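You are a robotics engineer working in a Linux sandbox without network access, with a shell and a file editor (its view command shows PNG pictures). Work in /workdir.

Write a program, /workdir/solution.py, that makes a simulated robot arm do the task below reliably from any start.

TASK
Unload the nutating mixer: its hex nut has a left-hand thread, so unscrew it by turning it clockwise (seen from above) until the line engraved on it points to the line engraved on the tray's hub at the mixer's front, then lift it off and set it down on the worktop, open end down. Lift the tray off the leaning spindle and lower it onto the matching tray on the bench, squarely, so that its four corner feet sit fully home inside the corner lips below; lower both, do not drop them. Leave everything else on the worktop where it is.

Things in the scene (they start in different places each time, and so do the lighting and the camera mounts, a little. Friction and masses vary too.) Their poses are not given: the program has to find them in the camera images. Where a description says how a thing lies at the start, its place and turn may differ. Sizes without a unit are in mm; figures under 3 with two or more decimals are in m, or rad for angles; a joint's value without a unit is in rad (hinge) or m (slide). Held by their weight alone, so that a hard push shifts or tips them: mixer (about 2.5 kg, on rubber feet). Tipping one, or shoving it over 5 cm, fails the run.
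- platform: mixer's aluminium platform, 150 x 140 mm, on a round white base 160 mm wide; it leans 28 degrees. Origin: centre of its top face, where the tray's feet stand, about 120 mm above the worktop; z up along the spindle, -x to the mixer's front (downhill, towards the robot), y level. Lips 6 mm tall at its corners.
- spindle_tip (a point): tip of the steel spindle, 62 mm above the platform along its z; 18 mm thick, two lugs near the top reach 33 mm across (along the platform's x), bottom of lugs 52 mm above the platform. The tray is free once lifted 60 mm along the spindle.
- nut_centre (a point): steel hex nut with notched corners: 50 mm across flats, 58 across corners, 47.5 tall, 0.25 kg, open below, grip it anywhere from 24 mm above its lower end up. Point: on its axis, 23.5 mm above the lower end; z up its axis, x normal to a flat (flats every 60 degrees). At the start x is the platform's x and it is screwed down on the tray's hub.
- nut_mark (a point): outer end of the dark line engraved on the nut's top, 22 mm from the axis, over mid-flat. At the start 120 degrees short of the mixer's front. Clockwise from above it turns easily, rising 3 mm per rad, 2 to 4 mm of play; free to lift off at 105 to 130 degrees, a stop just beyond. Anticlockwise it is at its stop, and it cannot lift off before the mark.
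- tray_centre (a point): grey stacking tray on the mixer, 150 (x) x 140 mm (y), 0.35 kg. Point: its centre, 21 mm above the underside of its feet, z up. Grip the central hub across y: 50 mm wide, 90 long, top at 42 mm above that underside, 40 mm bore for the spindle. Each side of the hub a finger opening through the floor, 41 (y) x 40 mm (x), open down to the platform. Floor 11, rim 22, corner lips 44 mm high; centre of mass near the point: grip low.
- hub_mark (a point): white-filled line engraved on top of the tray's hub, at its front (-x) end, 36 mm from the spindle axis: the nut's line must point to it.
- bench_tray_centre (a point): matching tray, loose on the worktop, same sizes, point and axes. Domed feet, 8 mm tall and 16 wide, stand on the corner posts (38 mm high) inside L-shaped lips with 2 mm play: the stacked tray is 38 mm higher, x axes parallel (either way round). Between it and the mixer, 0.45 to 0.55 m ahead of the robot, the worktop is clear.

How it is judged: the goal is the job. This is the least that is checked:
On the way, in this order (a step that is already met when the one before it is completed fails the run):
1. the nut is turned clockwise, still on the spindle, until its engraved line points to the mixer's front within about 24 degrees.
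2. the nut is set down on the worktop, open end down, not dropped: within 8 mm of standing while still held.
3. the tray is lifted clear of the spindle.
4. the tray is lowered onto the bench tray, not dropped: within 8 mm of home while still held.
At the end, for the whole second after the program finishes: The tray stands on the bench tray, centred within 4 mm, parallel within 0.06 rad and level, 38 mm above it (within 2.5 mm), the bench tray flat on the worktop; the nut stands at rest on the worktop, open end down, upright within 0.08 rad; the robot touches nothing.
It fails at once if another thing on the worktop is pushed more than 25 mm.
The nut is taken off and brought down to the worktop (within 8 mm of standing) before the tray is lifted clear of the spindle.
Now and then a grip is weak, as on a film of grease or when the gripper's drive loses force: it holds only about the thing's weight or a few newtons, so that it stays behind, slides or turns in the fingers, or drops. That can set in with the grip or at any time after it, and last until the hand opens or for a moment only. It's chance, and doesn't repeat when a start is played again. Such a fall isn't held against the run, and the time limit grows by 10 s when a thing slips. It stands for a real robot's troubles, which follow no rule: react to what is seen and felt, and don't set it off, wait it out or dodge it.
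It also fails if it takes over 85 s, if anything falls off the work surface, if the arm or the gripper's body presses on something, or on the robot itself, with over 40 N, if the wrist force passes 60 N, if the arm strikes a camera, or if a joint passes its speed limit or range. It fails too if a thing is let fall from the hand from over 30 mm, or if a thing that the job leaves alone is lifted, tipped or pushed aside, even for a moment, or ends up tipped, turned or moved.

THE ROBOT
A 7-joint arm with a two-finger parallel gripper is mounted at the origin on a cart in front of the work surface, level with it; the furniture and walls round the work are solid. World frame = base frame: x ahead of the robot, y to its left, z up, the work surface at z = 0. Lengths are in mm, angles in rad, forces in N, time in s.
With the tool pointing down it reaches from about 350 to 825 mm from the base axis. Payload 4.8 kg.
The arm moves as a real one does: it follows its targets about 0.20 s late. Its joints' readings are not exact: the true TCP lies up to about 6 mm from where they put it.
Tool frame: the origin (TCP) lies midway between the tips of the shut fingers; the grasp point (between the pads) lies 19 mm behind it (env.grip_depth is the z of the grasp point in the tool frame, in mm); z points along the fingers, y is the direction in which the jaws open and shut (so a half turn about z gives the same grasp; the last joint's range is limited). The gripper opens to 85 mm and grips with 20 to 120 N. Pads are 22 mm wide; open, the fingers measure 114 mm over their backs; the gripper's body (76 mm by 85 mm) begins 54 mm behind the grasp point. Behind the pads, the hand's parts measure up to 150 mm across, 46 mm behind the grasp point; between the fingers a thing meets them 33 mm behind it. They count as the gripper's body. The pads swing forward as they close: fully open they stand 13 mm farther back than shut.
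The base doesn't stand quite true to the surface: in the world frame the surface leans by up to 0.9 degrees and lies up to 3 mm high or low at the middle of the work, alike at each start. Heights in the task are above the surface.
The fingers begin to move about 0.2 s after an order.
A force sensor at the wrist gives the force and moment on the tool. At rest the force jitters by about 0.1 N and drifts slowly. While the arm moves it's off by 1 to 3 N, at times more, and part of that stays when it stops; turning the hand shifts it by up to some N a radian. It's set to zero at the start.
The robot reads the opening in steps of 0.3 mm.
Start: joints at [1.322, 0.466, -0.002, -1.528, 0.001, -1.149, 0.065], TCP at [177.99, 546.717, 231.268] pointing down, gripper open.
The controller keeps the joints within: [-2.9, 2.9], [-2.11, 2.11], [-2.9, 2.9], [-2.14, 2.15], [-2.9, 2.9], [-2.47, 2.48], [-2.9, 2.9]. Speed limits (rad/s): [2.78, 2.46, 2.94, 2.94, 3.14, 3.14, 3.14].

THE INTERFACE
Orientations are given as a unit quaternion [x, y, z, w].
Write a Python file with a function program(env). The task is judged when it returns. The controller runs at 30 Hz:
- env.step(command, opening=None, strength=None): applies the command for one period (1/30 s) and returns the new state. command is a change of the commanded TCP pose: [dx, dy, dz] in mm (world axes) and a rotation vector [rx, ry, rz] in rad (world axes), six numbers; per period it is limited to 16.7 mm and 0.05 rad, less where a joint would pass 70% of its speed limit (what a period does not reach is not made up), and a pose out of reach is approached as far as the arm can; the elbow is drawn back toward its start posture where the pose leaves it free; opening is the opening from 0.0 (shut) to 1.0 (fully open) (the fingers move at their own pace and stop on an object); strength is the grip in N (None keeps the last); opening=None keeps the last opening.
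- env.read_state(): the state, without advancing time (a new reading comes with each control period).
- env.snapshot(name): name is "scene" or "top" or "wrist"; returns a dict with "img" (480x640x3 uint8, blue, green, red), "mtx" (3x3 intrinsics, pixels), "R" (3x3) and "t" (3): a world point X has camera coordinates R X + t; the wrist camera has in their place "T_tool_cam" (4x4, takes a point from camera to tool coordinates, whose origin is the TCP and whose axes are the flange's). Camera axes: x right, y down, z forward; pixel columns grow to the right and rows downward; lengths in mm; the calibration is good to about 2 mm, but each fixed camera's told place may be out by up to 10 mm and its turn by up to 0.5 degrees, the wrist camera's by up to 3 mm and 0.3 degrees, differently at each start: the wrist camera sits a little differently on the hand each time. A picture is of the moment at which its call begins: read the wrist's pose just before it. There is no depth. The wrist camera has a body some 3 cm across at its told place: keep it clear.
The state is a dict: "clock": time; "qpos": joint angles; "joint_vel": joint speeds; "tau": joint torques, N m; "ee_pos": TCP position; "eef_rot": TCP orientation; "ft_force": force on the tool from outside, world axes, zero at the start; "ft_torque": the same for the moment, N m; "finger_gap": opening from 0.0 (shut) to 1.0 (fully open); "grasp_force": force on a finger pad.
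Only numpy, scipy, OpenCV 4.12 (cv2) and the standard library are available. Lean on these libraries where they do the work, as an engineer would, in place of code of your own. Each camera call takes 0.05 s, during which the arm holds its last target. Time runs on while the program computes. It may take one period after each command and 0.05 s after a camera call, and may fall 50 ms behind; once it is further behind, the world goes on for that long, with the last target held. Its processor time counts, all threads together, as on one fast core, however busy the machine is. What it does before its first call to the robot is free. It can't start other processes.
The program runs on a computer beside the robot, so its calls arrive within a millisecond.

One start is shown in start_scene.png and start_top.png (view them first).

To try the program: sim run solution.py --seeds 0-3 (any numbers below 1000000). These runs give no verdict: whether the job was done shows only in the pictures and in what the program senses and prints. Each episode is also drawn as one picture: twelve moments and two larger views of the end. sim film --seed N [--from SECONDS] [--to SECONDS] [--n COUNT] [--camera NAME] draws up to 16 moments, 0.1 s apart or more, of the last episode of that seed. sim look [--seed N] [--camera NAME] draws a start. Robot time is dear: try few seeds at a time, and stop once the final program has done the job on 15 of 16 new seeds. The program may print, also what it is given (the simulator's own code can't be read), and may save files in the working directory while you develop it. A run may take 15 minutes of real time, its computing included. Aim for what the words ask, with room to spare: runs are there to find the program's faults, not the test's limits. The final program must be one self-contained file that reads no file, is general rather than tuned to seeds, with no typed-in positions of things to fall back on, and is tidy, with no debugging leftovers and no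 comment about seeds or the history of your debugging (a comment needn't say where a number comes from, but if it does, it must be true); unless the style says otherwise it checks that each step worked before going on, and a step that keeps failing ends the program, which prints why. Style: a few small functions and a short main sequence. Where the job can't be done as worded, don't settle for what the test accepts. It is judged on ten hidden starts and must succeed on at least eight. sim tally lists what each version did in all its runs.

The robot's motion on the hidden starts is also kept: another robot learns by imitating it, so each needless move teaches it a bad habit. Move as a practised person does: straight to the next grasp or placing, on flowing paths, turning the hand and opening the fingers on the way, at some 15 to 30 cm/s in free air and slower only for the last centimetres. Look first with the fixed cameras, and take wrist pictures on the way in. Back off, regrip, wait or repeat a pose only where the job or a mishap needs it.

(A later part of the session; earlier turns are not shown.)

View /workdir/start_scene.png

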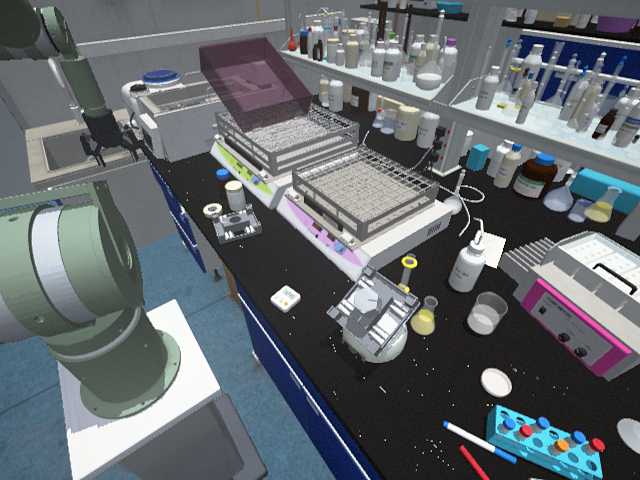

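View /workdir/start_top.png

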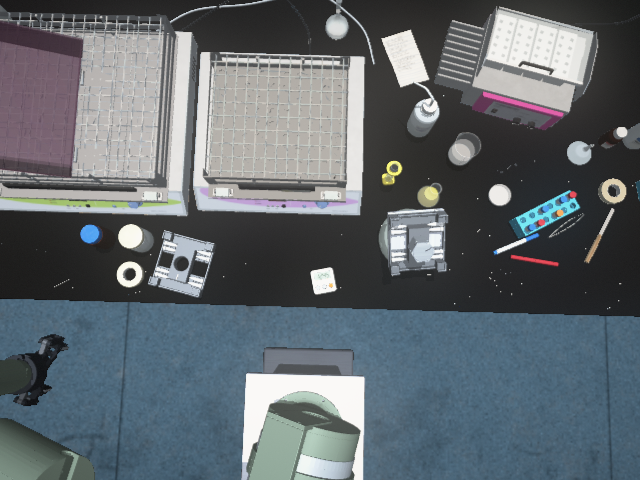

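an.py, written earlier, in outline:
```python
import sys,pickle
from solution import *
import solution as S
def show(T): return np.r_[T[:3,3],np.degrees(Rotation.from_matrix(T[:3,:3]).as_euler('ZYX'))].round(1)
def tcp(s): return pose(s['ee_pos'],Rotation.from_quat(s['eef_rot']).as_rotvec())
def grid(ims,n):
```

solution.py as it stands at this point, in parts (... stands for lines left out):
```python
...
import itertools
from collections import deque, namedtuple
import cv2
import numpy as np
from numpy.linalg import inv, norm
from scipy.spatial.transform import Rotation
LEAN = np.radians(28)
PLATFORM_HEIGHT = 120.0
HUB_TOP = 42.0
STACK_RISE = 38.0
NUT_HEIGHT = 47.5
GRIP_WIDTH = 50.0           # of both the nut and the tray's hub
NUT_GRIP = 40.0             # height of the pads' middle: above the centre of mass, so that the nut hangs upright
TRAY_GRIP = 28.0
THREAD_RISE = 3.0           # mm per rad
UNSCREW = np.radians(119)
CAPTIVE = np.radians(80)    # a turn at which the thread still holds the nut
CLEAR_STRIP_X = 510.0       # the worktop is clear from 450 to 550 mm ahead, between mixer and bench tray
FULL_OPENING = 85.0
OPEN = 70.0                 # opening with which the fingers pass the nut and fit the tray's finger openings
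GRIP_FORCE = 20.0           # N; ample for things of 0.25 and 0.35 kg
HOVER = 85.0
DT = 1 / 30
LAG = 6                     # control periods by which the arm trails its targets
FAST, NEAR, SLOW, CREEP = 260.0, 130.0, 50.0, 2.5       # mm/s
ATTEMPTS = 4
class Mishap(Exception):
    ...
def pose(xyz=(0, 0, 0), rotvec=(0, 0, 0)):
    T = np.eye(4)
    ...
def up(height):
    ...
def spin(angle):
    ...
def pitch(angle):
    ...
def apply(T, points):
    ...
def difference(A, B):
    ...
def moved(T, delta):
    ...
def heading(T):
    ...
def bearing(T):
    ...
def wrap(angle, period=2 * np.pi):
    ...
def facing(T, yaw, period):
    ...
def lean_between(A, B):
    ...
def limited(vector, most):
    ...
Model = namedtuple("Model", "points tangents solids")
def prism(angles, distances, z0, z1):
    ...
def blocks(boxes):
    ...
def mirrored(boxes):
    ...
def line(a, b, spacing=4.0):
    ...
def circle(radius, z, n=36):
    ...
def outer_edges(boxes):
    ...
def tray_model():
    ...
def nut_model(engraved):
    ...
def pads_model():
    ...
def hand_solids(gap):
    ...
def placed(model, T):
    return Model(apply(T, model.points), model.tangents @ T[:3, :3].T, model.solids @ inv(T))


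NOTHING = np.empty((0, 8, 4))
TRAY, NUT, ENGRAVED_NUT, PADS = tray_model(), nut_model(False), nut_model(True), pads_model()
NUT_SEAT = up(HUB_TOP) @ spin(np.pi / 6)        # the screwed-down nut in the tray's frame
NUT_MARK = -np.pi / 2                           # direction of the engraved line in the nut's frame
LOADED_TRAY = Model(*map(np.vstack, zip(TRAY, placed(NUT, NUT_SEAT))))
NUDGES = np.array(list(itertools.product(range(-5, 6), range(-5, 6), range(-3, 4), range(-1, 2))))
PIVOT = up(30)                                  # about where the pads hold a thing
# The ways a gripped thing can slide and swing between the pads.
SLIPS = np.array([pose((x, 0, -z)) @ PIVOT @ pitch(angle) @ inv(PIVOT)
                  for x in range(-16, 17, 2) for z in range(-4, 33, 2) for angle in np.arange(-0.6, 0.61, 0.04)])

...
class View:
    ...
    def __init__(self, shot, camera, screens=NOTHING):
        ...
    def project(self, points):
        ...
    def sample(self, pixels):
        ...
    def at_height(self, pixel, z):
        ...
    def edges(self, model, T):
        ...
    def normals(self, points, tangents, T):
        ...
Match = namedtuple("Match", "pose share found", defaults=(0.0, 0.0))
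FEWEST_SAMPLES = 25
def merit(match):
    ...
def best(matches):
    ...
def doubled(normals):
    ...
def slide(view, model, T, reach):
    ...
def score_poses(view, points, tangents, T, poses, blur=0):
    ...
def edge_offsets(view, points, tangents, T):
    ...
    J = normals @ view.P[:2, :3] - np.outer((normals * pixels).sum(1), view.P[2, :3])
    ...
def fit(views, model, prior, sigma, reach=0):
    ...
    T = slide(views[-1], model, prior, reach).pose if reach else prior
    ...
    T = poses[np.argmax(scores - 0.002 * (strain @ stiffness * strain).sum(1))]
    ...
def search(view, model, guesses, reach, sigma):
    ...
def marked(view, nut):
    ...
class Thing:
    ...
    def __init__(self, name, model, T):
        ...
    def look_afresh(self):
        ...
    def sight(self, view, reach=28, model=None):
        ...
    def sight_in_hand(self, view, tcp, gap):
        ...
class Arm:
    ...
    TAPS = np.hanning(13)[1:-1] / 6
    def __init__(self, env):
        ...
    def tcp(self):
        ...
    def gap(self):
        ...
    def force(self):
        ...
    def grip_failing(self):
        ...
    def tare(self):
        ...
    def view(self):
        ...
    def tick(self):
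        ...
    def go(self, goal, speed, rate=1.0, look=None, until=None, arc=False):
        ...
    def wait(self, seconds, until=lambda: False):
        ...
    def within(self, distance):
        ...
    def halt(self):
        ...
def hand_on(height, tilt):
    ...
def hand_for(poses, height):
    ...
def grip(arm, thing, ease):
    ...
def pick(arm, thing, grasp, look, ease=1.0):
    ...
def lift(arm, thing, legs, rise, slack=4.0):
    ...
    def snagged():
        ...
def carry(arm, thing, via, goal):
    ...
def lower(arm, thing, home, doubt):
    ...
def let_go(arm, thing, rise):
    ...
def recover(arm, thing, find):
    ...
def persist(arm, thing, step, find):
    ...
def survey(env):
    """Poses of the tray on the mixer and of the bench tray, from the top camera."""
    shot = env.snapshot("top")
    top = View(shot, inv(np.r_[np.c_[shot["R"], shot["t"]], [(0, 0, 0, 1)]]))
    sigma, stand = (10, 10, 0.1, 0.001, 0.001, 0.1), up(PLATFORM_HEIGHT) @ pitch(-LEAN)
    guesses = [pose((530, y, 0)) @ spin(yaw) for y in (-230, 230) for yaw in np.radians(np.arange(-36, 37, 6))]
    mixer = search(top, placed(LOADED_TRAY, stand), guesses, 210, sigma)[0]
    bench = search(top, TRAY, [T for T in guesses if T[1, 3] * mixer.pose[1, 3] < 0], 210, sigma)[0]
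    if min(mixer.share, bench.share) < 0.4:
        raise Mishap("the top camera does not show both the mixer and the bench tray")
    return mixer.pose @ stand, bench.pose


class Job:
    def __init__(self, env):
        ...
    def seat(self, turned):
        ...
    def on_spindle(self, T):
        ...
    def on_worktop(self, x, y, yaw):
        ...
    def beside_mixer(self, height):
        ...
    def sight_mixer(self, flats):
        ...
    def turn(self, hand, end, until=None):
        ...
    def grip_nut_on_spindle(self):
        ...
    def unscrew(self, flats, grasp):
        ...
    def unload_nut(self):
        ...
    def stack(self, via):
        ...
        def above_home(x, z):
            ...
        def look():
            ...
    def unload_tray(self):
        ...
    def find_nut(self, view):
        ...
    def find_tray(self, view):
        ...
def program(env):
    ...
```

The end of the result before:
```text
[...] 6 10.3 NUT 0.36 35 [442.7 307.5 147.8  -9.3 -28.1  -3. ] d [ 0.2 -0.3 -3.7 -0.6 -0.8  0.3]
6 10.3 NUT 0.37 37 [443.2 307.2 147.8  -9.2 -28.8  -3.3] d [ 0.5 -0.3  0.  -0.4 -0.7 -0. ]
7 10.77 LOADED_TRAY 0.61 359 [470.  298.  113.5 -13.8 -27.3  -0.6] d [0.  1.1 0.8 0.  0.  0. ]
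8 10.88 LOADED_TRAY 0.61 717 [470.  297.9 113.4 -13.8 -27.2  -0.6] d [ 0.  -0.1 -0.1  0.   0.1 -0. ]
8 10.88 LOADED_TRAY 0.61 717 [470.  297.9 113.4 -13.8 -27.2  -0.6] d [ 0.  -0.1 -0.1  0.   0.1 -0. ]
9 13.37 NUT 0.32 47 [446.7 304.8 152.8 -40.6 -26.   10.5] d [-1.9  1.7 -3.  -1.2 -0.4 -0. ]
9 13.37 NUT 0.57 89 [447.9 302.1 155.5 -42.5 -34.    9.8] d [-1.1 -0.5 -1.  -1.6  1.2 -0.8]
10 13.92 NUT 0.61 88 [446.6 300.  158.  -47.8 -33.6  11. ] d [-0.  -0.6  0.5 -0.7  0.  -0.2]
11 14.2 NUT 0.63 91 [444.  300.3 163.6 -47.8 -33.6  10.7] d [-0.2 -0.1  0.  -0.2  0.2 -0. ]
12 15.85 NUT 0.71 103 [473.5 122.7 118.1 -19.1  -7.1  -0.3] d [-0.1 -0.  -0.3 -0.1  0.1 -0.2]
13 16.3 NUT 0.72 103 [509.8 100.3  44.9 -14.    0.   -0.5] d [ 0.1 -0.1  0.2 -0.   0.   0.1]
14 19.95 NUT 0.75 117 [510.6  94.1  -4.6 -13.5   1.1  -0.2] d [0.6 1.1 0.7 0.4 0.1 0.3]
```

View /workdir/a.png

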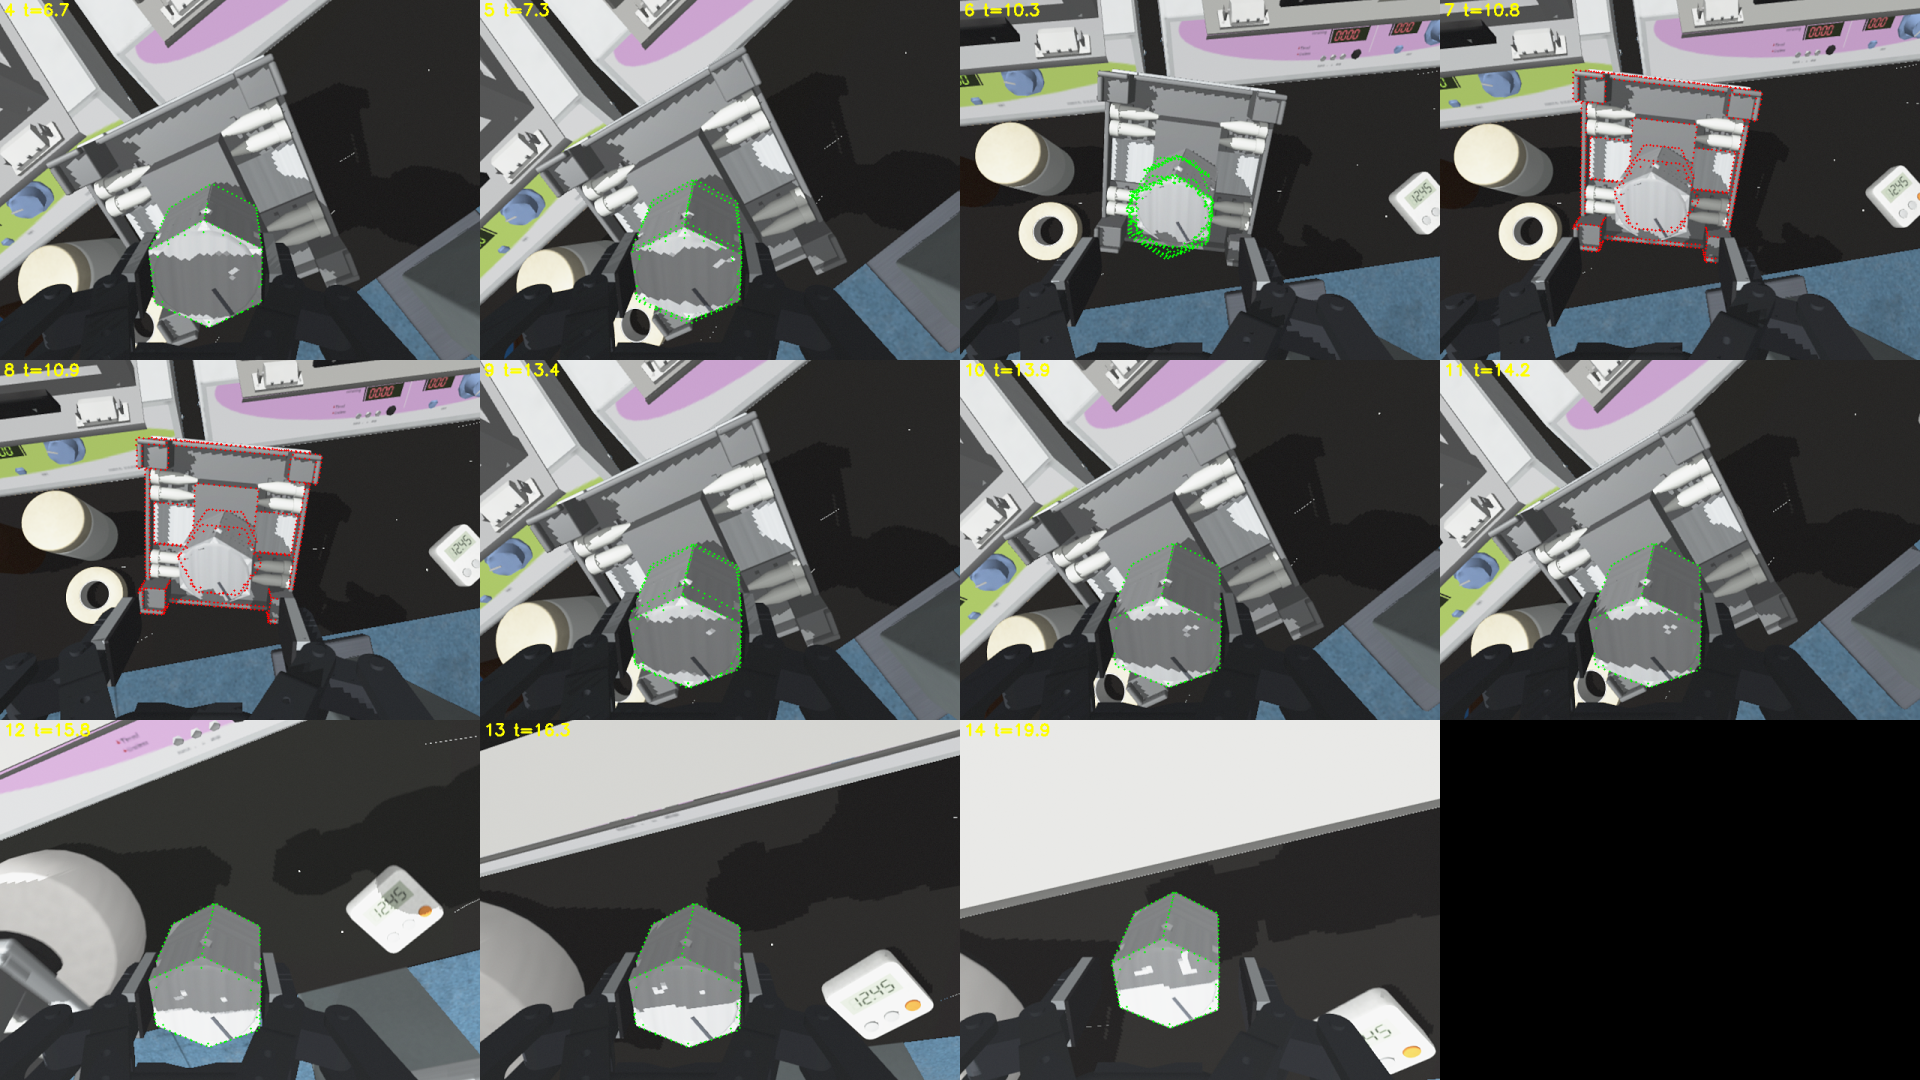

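```bash
cd /workdir && python3 an.py 2 s 27.3 31.2 3 | sed 's/M \[[^]]*\]//' | cut -c1-125
cat > t22.py <<'E'
from an import *
import time
L=load(2)
P=[f for f in L['fits'] if f[1]=='LOADED_TRAY' and f[0]<=3][-1][5][0]
f=[f for f in L['fits'] if f[0]==6][0];v=View(L['shots'][6][2],f[2],f[3])
seat=lambda a:P@NUT_SEAT@up(3*a)@spin(-a)
hub=P@up(HUB_TOP)
t=time.time()
G=[hub@pitch(-tl)@inv(hub)@seat(a)@up(h) for a in np.radians(np.arange(0,131,10)) for tl in (0,.13) for h in (0,10)]
for m in search(v,ENGRAVED_NUT,G,10,(5,5,3,.06,.06,.1)):
    s=marked(v,m.pose);print(round(m.share,2),show(inv(seat(0))@m.pose),s is not None and show(inv(seat(0))@s))
print(time.time()-t)
E
python3 t22.py
```

```text
27.38 [428. -85. 142.] err [ 1.  -2.5  2.7] trim [-1.4 -1.3 -3.4] give [-0.1  0.  -0.1] F [-0.9  1.2 -5. ]  gap 49.5 gf 22  [
27.48 [ 429. -110.  135.] err [ 1.  -2.6  2.8] trim [-1.4 -1.3 -3.4] give [-0.1  0.  -0.1] F [ 0.5 -0.3 -5.3]  gap 49.5 gf 22
27.58 [ 429. -136.  128.] err [ 1.  -2.7  2.8] trim [-1.4 -1.3 -3.4] give [-0.1  0.  -0.1] F [-0.4 -0.4 -5.6]  gap 49.5 gf 22
27.73 [ 430. -172.  118.] err [  1.5 -14.4  -0.4] trim [-1.5 -0.9 -3.4] give [-0.1  0.  -0.1] F [ 0.3  1.1 -4.8]  gap 49.5 gf
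27.83 [ 430. -191.  112.] err [ 0.7 -8.1  0.5] trim [-1.5 -0.  -3.4] give [-0.   0.  -0.1] F [-1.5 -1.1 -5.1]  gap 49.5 gf 22
27.93 [ 432. -207.  107.] err [ 1.3 -0.3  1.9] trim [-1.6  0.  -3.4] give [-0.   0.  -0.1] F [-1.  -0.1 -5.1]  gap 49.5 gf 22
28.03 [ 435. -218.  101.] err [2.8 4.  2.2] trim [-1.6  0.  -3.4] give [-0.   0.  -0.1] F [ 0.8 -1.2 -4.6]  gap 49.5 gf 22  [
28.18 [ 437. -224.   90.] err [ 1.6  3.7 -3.3] trim [-1.6 -0.  -3.4] give [-0.   0.  -0.1] F [-1.2 -0.1 -4.3]  gap 49.5 gf 22
28.28 [ 440. -225.   82.] err [ 0.1  3.4 -4.3] trim [-1.6 -0.1 -3.3] give [-0.   0.  -0.1] F [-0.2 -0.3 -4.7]  gap 49.5 gf 22
28.38 [ 443. -226.   76.] err [-0.9  2.5 -3.6] trim [-1.6 -0.1 -3.3] give [-0.   0.  -0.1] F [ 0.   0.5 -4.1]  gap 49.5 gf 22
28.48 [ 448. -227.   71.] err [-0.9  1.7 -2.5] trim [-1.6 -0.1 -3.2] give [-0.   0.  -0.1] F [ 0.6  1.2 -4.4]  gap 49.5 gf 22
28.58 [ 452. -229.   66.] err [-0.8  1.  -2.2] trim [-1.6 -0.2 -3.2] give [-0.  0. -0.] F [ 0.5  0.4 -4.7]  gap 49.5 gf 22  [
28.73 [ 457. -231.   61.] err [ 0.3 -0.1 -4.3] trim [-1.6 -0.2 -3.1] give [-0.  0. -0.] F [ 1.  -0.  -4.5]  gap 49.5 gf 22  [
28.88 [ 461. -232.   57.] err [ 0.4 -0.5 -4.4] trim [-1.6 -0.2 -3. ] give [-0.  0. -0.] F [-1.   0.7 -0.1]  gap 49.5 gf 22 S 
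28.98 [ 464. -233.   55.] err [-0.4 -0.1 -2.9] trim [-1.6 -0.1 -3. ] give [-0.  0. -0.] F [-0.8  0.6  0.5]  gap 49.5 gf 22 S 
29.08 [ 466. -234.   53.] err [-0.9  0.2 -2.1] trim [-1.6 -0.1 -3. ] give [-0.  0. -0.] F [-0.5 -0.5 -0.1]  gap 49.5 gf 22 S 
29.18 [ 467. -234.   51.] err [-1.4  0.3 -2.2] trim [-1.5 -0.1 -3. ] give [-0.  0. -0.] F [-1.1 -0.2  0.3]  gap 49.5 gf 22 S 
29.28 [ 468. -235.   49.] err [-0.8 -0.1 -2.2] trim [-1.5 -0.2 -3. ] give [-0.  0. -0.] F [-1.5  0.1 -0.5]  gap 49.5 gf 22 S 
29.38 [ 469. -235.   48.] err [ 0.2 -0.6 -1.8] trim [-1.4 -0.1 -3. ] give [-0.  0. -0.] F [-1.3 -0.1 -0.1]  gap 49.5 gf 22 S 
29.48 [ 470. -236.   47.] err [ 1.4 -0.9 -1.3] trim [-1.5 -0.1 -3. ] give [-0.  0. -0.] F [-1.1 -0.1  0.4]  gap 49.5 gf 22 S 
29.58 [ 471. -236.   46.] err [ 2.5 -1.1 -0.8] trim [-1.6  0.  -3. ] give [-0.  0. -0.] F [-1.3  0.2  0.2]  gap 49.5 gf 22 S 
29.68 [ 471. -236.   45.] err [ 2.7 -1.2 -0.7] trim [-1.9  0.1 -3. ] give [-0.  0. -0.] F [-1.1  0.1  0.1]  gap 49.5 gf 22 S 
29.78 [ 469. -235.   43.] err [ 0.7 -0.4 -1.4] trim [-2.   0.2 -3. ] give [-0.  0. -0.] F [-1.5  0.3 -0.2]  gap 49.5 gf 22 S 
29.88 [ 468. -234.   42.] err [-1.   0.3 -2.1] trim [-2.   0.2 -3. ] give [-0.  0. -0.] F [-1.5 -0.2 -0.4]  gap 49.5 gf 22 S 
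29.98 [ 467. -234.   41.] err [-1.5  0.4 -2.4] trim [-1.9  0.2 -3. ] give [-0.  0. -0.] F [-1.2 -0.3 -0.3]  gap 49.5 gf 22 S 
30.08 [ 467. -234.   41.] err [-1.6  0.5 -2.6] trim [-1.7  0.1 -3. ] give [-0.  0. -0.] F [-1.5 -0.1 -0.1]  gap 49.5 gf 22 S 
30.18 [ 467. -234.   40.] err [-1.7  0.5 -2.8] trim [-1.6  0.1 -3. ] give [-0.  0. -0.] F [-1.2  0.4 -0.2]  gap 49.5 gf 22 S 
30.28 [ 467. -234.   40.] err [-1.7  0.6 -3. ] trim [-1.4 -0.  -3. ] give [-0.  0. -0.] F [-1.2  0.2  0.8]  gap 49.5 gf 22 S 
30.38 [ 467. -234.   40.] err [-1.7  0.5 -3. ] trim [-1.2 -0.1 -3. ] give [-0.  0. -0.] F [-1.9  1.   4.8]  gap 49.5 gf 22 S 
30.48 [ 467. -234.   39.] err [-1.7  0.4 -3.1] trim [-1.  -0.1 -2.9] give [0. 0. 0.] F [-3.7  2.7 14.6]  gap 49.5 gf 23  [-0.
30.58 [ 467. -234.   39.] err [-1.6  0.4 -3. ] trim [-0.8 -0.2 -2.6] give [0. 0. 0.] F [-5.   5.3 23.9]  gap 49.5 gf 24  [-0.
30.68 [ 467. -234.   39.] err [-1.4  0.4 -3.7] trim [-0.6 -0.2 -2.2] give [0. 0. 0.] F [-1.4  0.2  4.5]  gap 57.9 gf 0  [-0.1
30.78 [ 467. -234.   39.] err [-1.6  0.5 -4. ] trim [-0.4 -0.3 -1.7] give [0. 0. 0.] F [-1.3  0.2  4. ]  gap 69.6 gf 0  [-0.1
30.88 [ 468. -234.   39.] err [-1.1  0.2 -3.2] trim [-0.2 -0.3 -1.3] give [0. 0. 0.] F [-0.8 -0.   3.5]  gap 69.9 gf 0  [-0.1
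30.98 [ 468. -235.   43.] err [-0.8 -0.  -1.3] trim [-0.2 -0.3 -1.1] give [0. 0. 0.] F [-1.2 -0.8  3.8]  gap 69.9 gf 0  [-0.1
31.08 [ 465. -233.   52.] err [-3.4  1.3 -0.6] trim [-0.2 -0.3 -1.1] give [0. 0. 0.] F [-1.  -0.2  3.7]  gap 69.9 gf 0  [-0.1
31.18 [ 464. -233.   64.] err [-5.1  2.3 -0.8] trim [-0.1 -0.3 -1. ] give [0. 0. 0.] F [-1.9 -0.4  3.3]  gap 69.9 gf 0  [-0.1
0.63 [ -1.   -0.1   5.5 -87.9  -9.6   5. ] [ -1.   -0.1   5.5 -87.9  -9.6   5. ]
0.63 [ -1.1  -0.1   5.3 -87.9  -9.5   4.9] [ -1.1  -0.1   5.3 -87.9  -9.5   4.9]
0.47 [ -4.7   5.4   3.1 -85.9  -3.4   2.4] [ -4.7   5.4   3.1 -85.9  -3.4   2.4]
0.47 [ -5.5   6.2   2.9 -85.6  -2.4   1.6] [ -5.5   6.2   2.9 -85.6  -2.4   1.6]
0.7344396114349365
```

```bash
cd /workdir && python3 an.py 2 s 19.5 27.5 3 | sed 's/M \[[^]]*\]//' | cut -c1-118; python3 - <<'E'
from an import *
for s in [0,6,9,100,101,102,103,104,105,2]:
    st=load(s)['steps'];print(s,[ (round(b[0]['clock'],1),b[4][2].round(1).item(),(b[0]['ee_pos'][2]-b[3][2,3]).round(1).item()) for a,b in zip(st,st[1:]) if a[7] and not b[7]])
E
```

```text
19.58 [513.  94.  15.] err [ 0.   0.1 -0.7] trim [-0.2 -0.4 -1.2] give [0. 0. 0.] F [-2.   0.   2.2]  gap 63.2 gf 0  [
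19.68 [513.  94.  15.] err [-0.2  0.  -0.7] trim [-0.2 -0.4 -1.1] give [0. 0. 0.] F [-2.  -0.2  2.2]  gap 69.9 gf 0  [
19.78 [513.  94.  15.] err [ 0.5  0.1 -0. ] trim [-0.2 -0.4 -1. ] give [0. 0. 0.] F [-1.9 -0.5  2. ]  gap 69.9 gf 0  [
19.88 [513.  94.  20.] err [ 0.2 -0.1  0.6] trim [-0.2 -0.4 -1.1] give [0. 0. 0.] F [-2.5 -0.1  1.7]  gap 69.9 gf 0  [
20.03 [510.  94.  35.] err [-2.9 -0.5  6.3] trim [-0.2 -0.4 -1.1] give [0. 0. 0.] F [-2.4 -0.7  2.8]  gap 69.9 gf 0  [
20.13 [510.  94.  46.] err [-3.1 -0.6  5.2] trim [-0.2 -0.4 -1.1] give [0. 0. 0.] F [-1.7 -0.5  1.8]  gap 69.9 gf 0  [
20.23 [511.  94.  57.] err [-2.4 -0.4  3.2] trim [-0.2 -0.4 -1.2] give [0. 0. 0.] F [-0.9 -0.1  1.4]  gap 69.9 gf 0  [
20.33 [514.  98.  71.] err [2.3 1.7 2.8] trim [-0.1 -0.4 -1.2] give [0. 0. 0.] F [ 0.4 -1.7  1.9]  gap 69.9 gf 0  [ 0.
20.43 [506. 102.  87.] err [1.7 1.7 2.2] trim [-0.1 -0.4 -1.2] give [0. 0. 0.] F [-1.2 -0.7  1.7]  gap 69.9 gf 0  [-0.
20.53 [493. 109. 106.] err [1.4 0.8 1.9] trim [-0.1 -0.4 -1.2] give [0. 0. 0.] F [-1.1 -0.5  0.4]  gap 69.9 gf 0  [-0.
20.63 [479. 118. 129.] err [1.8 1.2 4. ] trim [-0.1 -0.4 -1.2] give [0. 0. 0.] F [-1.6  1.4  2.2]  gap 69.9 gf 0  [-0.
20.73 [467. 127. 152.] err [2.6 1.8 6.2] trim [-0.1 -0.4 -1.2] give [0. 0. 0.] F [-1.7  0.3  2.1]  gap 69.9 gf 0  [-0.
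20.83 [453. 135. 173.] err [2.7 2.1 7. ] trim [-0.2 -0.4 -1.3] give [0. 0. 0.] F [-2.8 -0.3  2.2]  gap 69.9 gf 0  [-0.
20.93 [441. 145. 192.] err [3.9 3.1 6.1] trim [-0.2 -0.4 -1.4] give [0. 0. 0.] F [-1.5 -1.2  2.9]  gap 69.9 gf 0  [-0.
21.03 [434. 158. 208.] err [7.3 5.8 4.9] trim [-0.4 -0.5 -1.5] give [0. 0. 0.] F [-2.1  0.1  3.7]  gap 69.9 gf 0  [-0.
21.13 [433. 177. 216.] err [8.4 6.9 6.5] trim [-0.8 -0.9 -1.8] give [0. 0. 0.] F [-2.6 -1.9  2.8]  gap 69.9 gf 0  [-0.
21.23 [434. 199. 216.] err [6.4 5.3 8.8] trim [-1.3 -1.3 -2.3] give [0. 0. 0.] F [-3.   1.3  2. ]  gap 69.9 gf 0  [-0.
21.33 [435. 223. 214.] err [4.5 3.8 9.1] trim [-1.7 -1.6 -2.9] give [0. 0. 0.] F [-2.4  0.2  3.7]  gap 69.9 gf 0  [-0.
21.48 [434. 258. 207.] err [ 1.7 12.5  4.8] trim [-2.  -2.5 -3.4] give [0. 0. 0.] F [-2.1 -0.3  1.9]  gap 69.9 gf 0  [
21.58 [432. 276. 203.] err [0.4 5.1 3.1] trim [-2.  -3.1 -3.6] give [0. 0. 0.] F [-2.7 -0.8  2. ]  gap 69.9 gf 0  [-0.
21.68 [431. 292. 198.] err [ 0.1 -2.3  1.1] trim [-2.  -3.1 -3.6] give [0. 0. 0.] F [-3.4 -0.   3.5]  gap 69.9 gf 0  [
21.83 [433. 304. 185.] err [ 1.2 -2.1 -5.2] trim [-2.  -3.1 -3.6] give [0. 0. 0.] F [ 2.4 -0.7 -2.1]  gap 69.9 gf 0  [
21.93 [437. 306. 177.] err [ 1.5 -1.4 -3.1] trim [-2.  -3.1 -3.6] give [0. 0. 0.] F [ 1.9 -0.3 -1.3]  gap 69.9 gf 0  [
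22.03 [443. 307. 169.] err [ 1.9  0.  -0. ] trim [-2.  -3.1 -3.6] give [0. 0. 0.] F [ 2.2  0.  -0.8]  gap 69.9 gf 0  [
22.13 [448. 305. 159.] err [ 1.6 -0.4  0.5] trim [-2.  -3.1 -3.6] give [0. 0. 0.] F [ 1.6 -0.1 -0.2]  gap 69.9 gf 0  [
22.23 [453. 303. 148.] err [ 1.2 -0.8  0.4] trim [-2.  -3.1 -3.6] give [0. 0. 0.] F [ 1.9 -0.3 -1.5]  gap 69.9 gf 0  [
22.33 [457. 300. 137.] err [ 0.1 -2.6 -0.8] trim [-2.  -3.1 -3.6] give [0. 0. 0.] F [ 2.4  0.1 -1.2]  gap 69.9 gf 0  [
22.43 [459. 297. 128.] err [-1.1 -4.2 -3.2] trim [-2.  -3.1 -3.6] give [0. 0. 0.] F [ 1.4 -0.3 -1.8]  gap 69.9 gf 0  [
22.53 [461. 296. 122.] err [-1.9 -4.7 -4.4] trim [-2.  -3.  -3.5] give [0. 0. 0.] F [ 1.9 -0.1 -2.1]  gap 69.9 gf 0  [
22.63 [462. 295. 119.] err [-2.6 -5.  -3.5] trim [-2.  -2.9 -3.4] give [0. 0. 0.] F [ 1.9  0.2 -1.4]  gap 61.2 gf 0  [
22.73 [462. 294. 117.] err [-3.9 -5.7 -3.3] trim [-1.9 -2.8 -3.3] give [0. 0. 0.] F [ 1.6  0.3 -1.1]  gap 60.9 gf 0  [
22.83 [462. 295. 117.] err [-3.8 -5.4 -3. ] trim [-1.7 -2.5 -3.2] give [0. 0. 0.] F [ 1.   0.2 -1.7]  gap 60.9 gf 0  [
22.93 [463. 297. 118.] err [-2.6 -3.3 -2.1] trim [-1.6 -2.4 -3.1] give [0. 0. 0.] F [ 1.9 -0.  -1.4]  gap 60.9 gf 0  [
23.03 [464. 298. 119.] err [-1.8 -2.  -1.7] trim [-1.5 -2.3 -3.1] give [0. 0. 0.] F [ 1.8  0.3 -1.2]  gap 60.9 gf 0  [
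23.13 [464. 298. 118.] err [-1.6 -2.  -2. ] trim [-1.5 -2.2 -3. ] give [0. 0. 0.] F [ 1.4  0.2 -1. ]  gap 60.9 gf 0  [
23.23 [464. 298. 118.] err [-1.6 -2.1 -2.4] trim [-1.4 -2.2 -2.9] give [0. 0. 0.] F [ 1.8  0.3 -1.1]  gap 60.9 gf 0  [
23.33 [464. 298. 118.] err [-1.5 -2.1 -2.5] trim [-1.4 -2.1 -2.8] give [0. 0. 0.] F [ 1.7  0.4 -0.9]  gap 60.9 gf 0  [
23.43 [464. 298. 118.] err [-1.3 -1.9 -2.3] trim [-1.3 -2.  -2.7] give [0. 0. 0.] F [ 1.7  0.2 -1.3]  gap 60.9 gf 0  [
23.53 [465. 298. 118.] err [-1.2 -1.7 -2.1] trim [-1.2 -1.9 -2.6] give [0. 0. 0.] F [ 1.8  0.1 -1.1]  gap 60.9 gf 0  [
23.63 [465. 298. 118.] err [-1.1 -1.5 -1.9] trim [-1.2 -1.8 -2.6] give [0. 0. 0.] F [-0.4  0.   0.1]  gap 60.9 gf 0 S 
23.73 [465. 298. 119.] err [-1.1 -1.4 -1.9] trim [-1.1 -1.8 -2.6] give [0. 0. 0.] F [-0.1  0.3 -0. ]  gap 60.9 gf 0 S 
23.83 [465. 298. 119.] err [-1.  -1.4 -1.9] trim [-1.1 -1.7 -2.6] give [-0.3  0.1  0.7] F [-0.2  0.1  0. ]  gap 55.2 g
23.93 [465. 299. 119.] err [-1.1 -1.3 -1.7] trim [-1.  -1.6 -2.6] give [-0.4  0.1  0.9] F [-0.5 -0.1 -0.2]  gap 52.2 g
24.03 [465. 299. 119.] err [-0.9 -1.  -2. ] trim [-1.  -1.6 -2.6] give [-0.4  0.1  0.9] F [-0.1 -0.7 -1.7]  gap 49.5 g
24.13 [464. 299. 119.] err [-0.9 -0.9 -2. ] trim [-0.9 -1.5 -2.6] give [-0.4  0.1  0.8] F [ 0.7  0.  -3.5]  gap 49.5 g
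24.23 [464. 299. 119.] err [-0.8 -0.9 -1.9] trim [-0.9 -1.5 -2.6] give [-0.4  0.1  0.7] F [ 0.7 -0.1 -3.8]  gap 49.5 g
24.38 [465. 300. 120.] err [-0.6 -0.5 -1.7] trim [-0.8 -1.4 -2.6] give [-0.4  0.1  0.6] F [-0.2  0.1 -4.2]  gap 49.5 g
24.48 [465. 300. 120.] err [-0.5  0.1 -1.9] trim [-0.8 -1.4 -2.6] give [-0.4  0.1  0.5] F [-0.2  0.1 -4.1]  gap 49.5 g
24.58 [465. 300. 121.] err [-0.9 -0.5 -2.8] trim [-0.8 -1.4 -2.6] give [-0.4  0.1  0.4] F [ 0.2 -0.4 -4.4]  gap 49.5 g
24.68 [464. 299. 122.] err [-1.2 -1.6 -3.9] trim [-0.7 -1.4 -2.6] give [-0.4  0.1  0.3] F [ 0.2 -0.1 -5.1]  gap 49.5 g
24.83 [462. 299. 126.] err [-1.8 -1.3 -2.3] trim [-0.7 -1.3 -2.6] give [-0.4  0.1  0.1] F [-0.2  0.5 -4.8]  gap 49.5 g
24.93 [461. 300. 130.] err [-1.2 -0.7 -1.4] trim [-0.6 -1.3 -2.6] give [-0.4  0.1 -0. ] F [ 0.   0.5 -4.8]  gap 49.5 g
25.03 [459. 301. 134.] err [-1.  -0.6 -0.7] trim [-0.6 -1.2 -2.6] give [-0.4  0.1 -0.1] F [-0.   0.5 -5.3]  gap 49.5 g
25.18 [456. 301. 140.] err [-2.6 -0.6  2. ] trim [-0.6 -1.2 -2.6] give [-0.4  0.2 -0.3] F [ 0.6  0.4 -5.4]  gap 49.5 g
25.28 [453. 303. 146.] err [-2.  -0.1  1.4] trim [-0.5 -1.2 -2.6] give [-0.4  0.2 -0.5] F [-0.1  0.3 -5.2]  gap 49.5 g
25.38 [450. 303. 151.] err [-1.3 -0.5  0. ] trim [-0.5 -1.2 -2.6] give [-0.4  0.2 -0.6] F [-0.5 -0.4 -5. ]  gap 49.5 g
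25.48 [447. 304. 157.] err [-1.4 -1.  -0.3] trim [-0.5 -1.2 -2.6] give [-0.4  0.2 -0.7] F [-0.7 -0.3 -4.6]  gap 49.5 g
25.58 [442. 305. 166.] err [-1.6 -1.2 -0.2] trim [-0.5 -1.2 -2.6] give [-0.4  0.1 -0.7] F [ 0.4  0.1 -4.6]  gap 49.5 g
25.68 [437. 306. 176.] err [-1.  -1.8 -1. ] trim [-0.5 -1.2 -2.6] give [-0.3  0.1 -0.6] F [-0.6  1.6 -4.1]  gap 49.5 g
25.78 [435. 302. 186.] err [ 1.3 -2.8 -0.1] trim [-0.5 -1.2 -2.6] give [-0.3  0.1 -0.6] F [-0.3  1.1 -4.6]  gap 49.5 g
25.88 [434. 291. 193.] err [3.4 0.8 2.5] trim [-0.5 -1.2 -2.6] give [-0.3  0.1 -0.5] F [ 1.   1.9 -4.4]  gap 49.5 gf 2
25.98 [432. 268. 196.] err [3.2 2.3 3.2] trim [-0.5 -1.2 -2.6] give [-0.2  0.1 -0.5] F [ 0.1  0.3 -5.3]  gap 49.5 gf 2
26.08 [430. 242. 199.] err [3.5 1.6 4.2] trim [-0.5 -1.2 -2.6] give [-0.2  0.1 -0.4] F [-0.7 -0.2 -3.4]  gap 49.5 gf 2
26.18 [429. 216. 203.] err [4.2 1.1 5.4] trim [-0.5 -1.2 -2.6] give [-0.2  0.1 -0.4] F [-0.7 -0.2 -5.5]  gap 49.5 gf 2
26.28 [428. 190. 205.] err [5.3 1.4 6. ] trim [-0.5 -1.2 -2.6] give [-0.2  0.1 -0.3] F [-1.3  0.  -5.6]  gap 49.5 gf 2
26.38 [429. 166. 206.] err [7.  1.9 5.7] trim [-0.7 -1.2 -2.8] give [-0.2  0.1 -0.3] F [-0.2  0.2 -4.6]  gap 49.5 gf 2
26.48 [429. 143. 204.] err [8.2 1.1 5.2] trim [-1.  -1.3 -3. ] give [-0.2  0.1 -0.3] F [ 1.2  0.4 -3.7]  gap 49.5 gf 2
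26.58 [428. 118. 198.] err [6.3 0.1 4.7] trim [-1.2 -1.3 -3.2] give [-0.1  0.1 -0.3] F [ 0.5 -0.2 -5.9]  gap 49.5 gf 2
26.68 [426.  93. 192.] err [4.3 0.2 5.4] trim [-1.3 -1.3 -3.2] give [-0.1  0.1 -0.2] F [-0.1  0.9 -4.9]  gap 49.5 gf 2
26.78 [427.  68. 186.] err [ 4.5 -0.2  6.1] trim [-1.3 -1.3 -3.2] give [-0.1  0.  -0.2] F [ 0.3 -0.3 -3. ]  gap 49.5 g
26.88 [428.  42. 179.] err [ 4.7 -0.8  6.3] trim [-1.4 -1.3 -3.3] give [-0.1  0.  -0.2] F [ 0.6 -0.5 -5.3]  gap 49.5 g
26.98 [427.  16. 171.] err [ 3.  -1.3  5. ] trim [-1.4 -1.3 -3.4] give [-0.1  0.  -0.2] F [-1.2  0.7 -6.1]  gap 49.5 g
27.08 [424.  -9. 162.] err [-1.  -2.   2.7] trim [-1.4 -1.3 -3.4] give [-0.1  0.  -0.2] F [-0.6  2.2 -6.2]  gap 49.5 g
27.18 [424. -35. 154.] err [-1.9 -2.2  1.8] trim [-1.4 -1.3 -3.4] give [-0.1  0.  -0.2] F [-0.5  0.3 -5.3]  gap 49.5 g
27.28 [427. -60. 148.] err [ 0.6 -2.4  2.4] trim [-1.4 -1.3 -3.4] give [-0.1  0.  -0.1] F [ 1.6  0.9 -6. ]  gap 49.5 g
27.38 [428. -85. 142.] err [ 1.  -2.5  2.7] trim [-1.4 -1.3 -3.4] give [-0.1  0.  -0.1] F [-0.9  1.2 -5. ]  gap 49.5 g
27.48 [ 429. -110.  135.] err [ 1.  -2.6  2.8] trim [-1.4 -1.3 -3.4] give [-0.1  0.  -0.1] F [ 0.5 -0.3 -5.3]  gap 49.
0 [(7.8, -0.3, 1.7), (12.9, -0.2, 0.7), (18.9, -2.5, -0.3), (23.5, -2.1, -1.5)]
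6 [(8.1, -0.7, 2.4), (13.3, -0.2, 0.5), (18.6, -0.8, 0.9), (23.2, -0.8, -1.6)]
9 [(11.4, -0.1, 4.7), (16.5, -0.3, 0.4), (21.8, -1.9, 0.6), (26.6, -1.4, -0.7)]
100 [(7.7, -0.6, 1.0), (12.9, -0.4, 0.3), (18.3, -1.9, 0.3), (23.3, -2.2, -1.7)]
101 [(7.3, -0.8, -3.1), (14.0, -0.5, 1.3), (18.7, -0.3, 0.4), (24.5, -1.0, 1.6), (32.8, -0.9, -0.4), (41.3, -0.1, 2.0), (45.3, -0.1, 0.3)]
102 [(7.9, -0.1, 2.4), (13.1, 0.4, 0.9), (18.3, -2.1, -0.0), (23.6, -1.8, -1.7)]
103 [(11.1, -0.3, 2.8), (15.9, -2.0, -1.3), (21.4, -2.5, -0.7), (26.4, -2.8, -1.9)]
104 [(7.6, -0.4, 2.4), (12.8, -0.0, 0.9), (18.5, -2.2, -0.0), (23.5, -2.3, -2.3)]
105 [(7.6, -0.4, 3.0), (12.3, -0.0, 0.8), (17.4, -2.0, 0.1), (22.6, -1.9, -2.3)]
2 [(9.0, -0.6, 0.5), (14.5, -1.0, -0.6), (19.3, -1.4, -0.6), (25.5, -2.6, -0.3), (30.4, -3.0, -3.1)]
```

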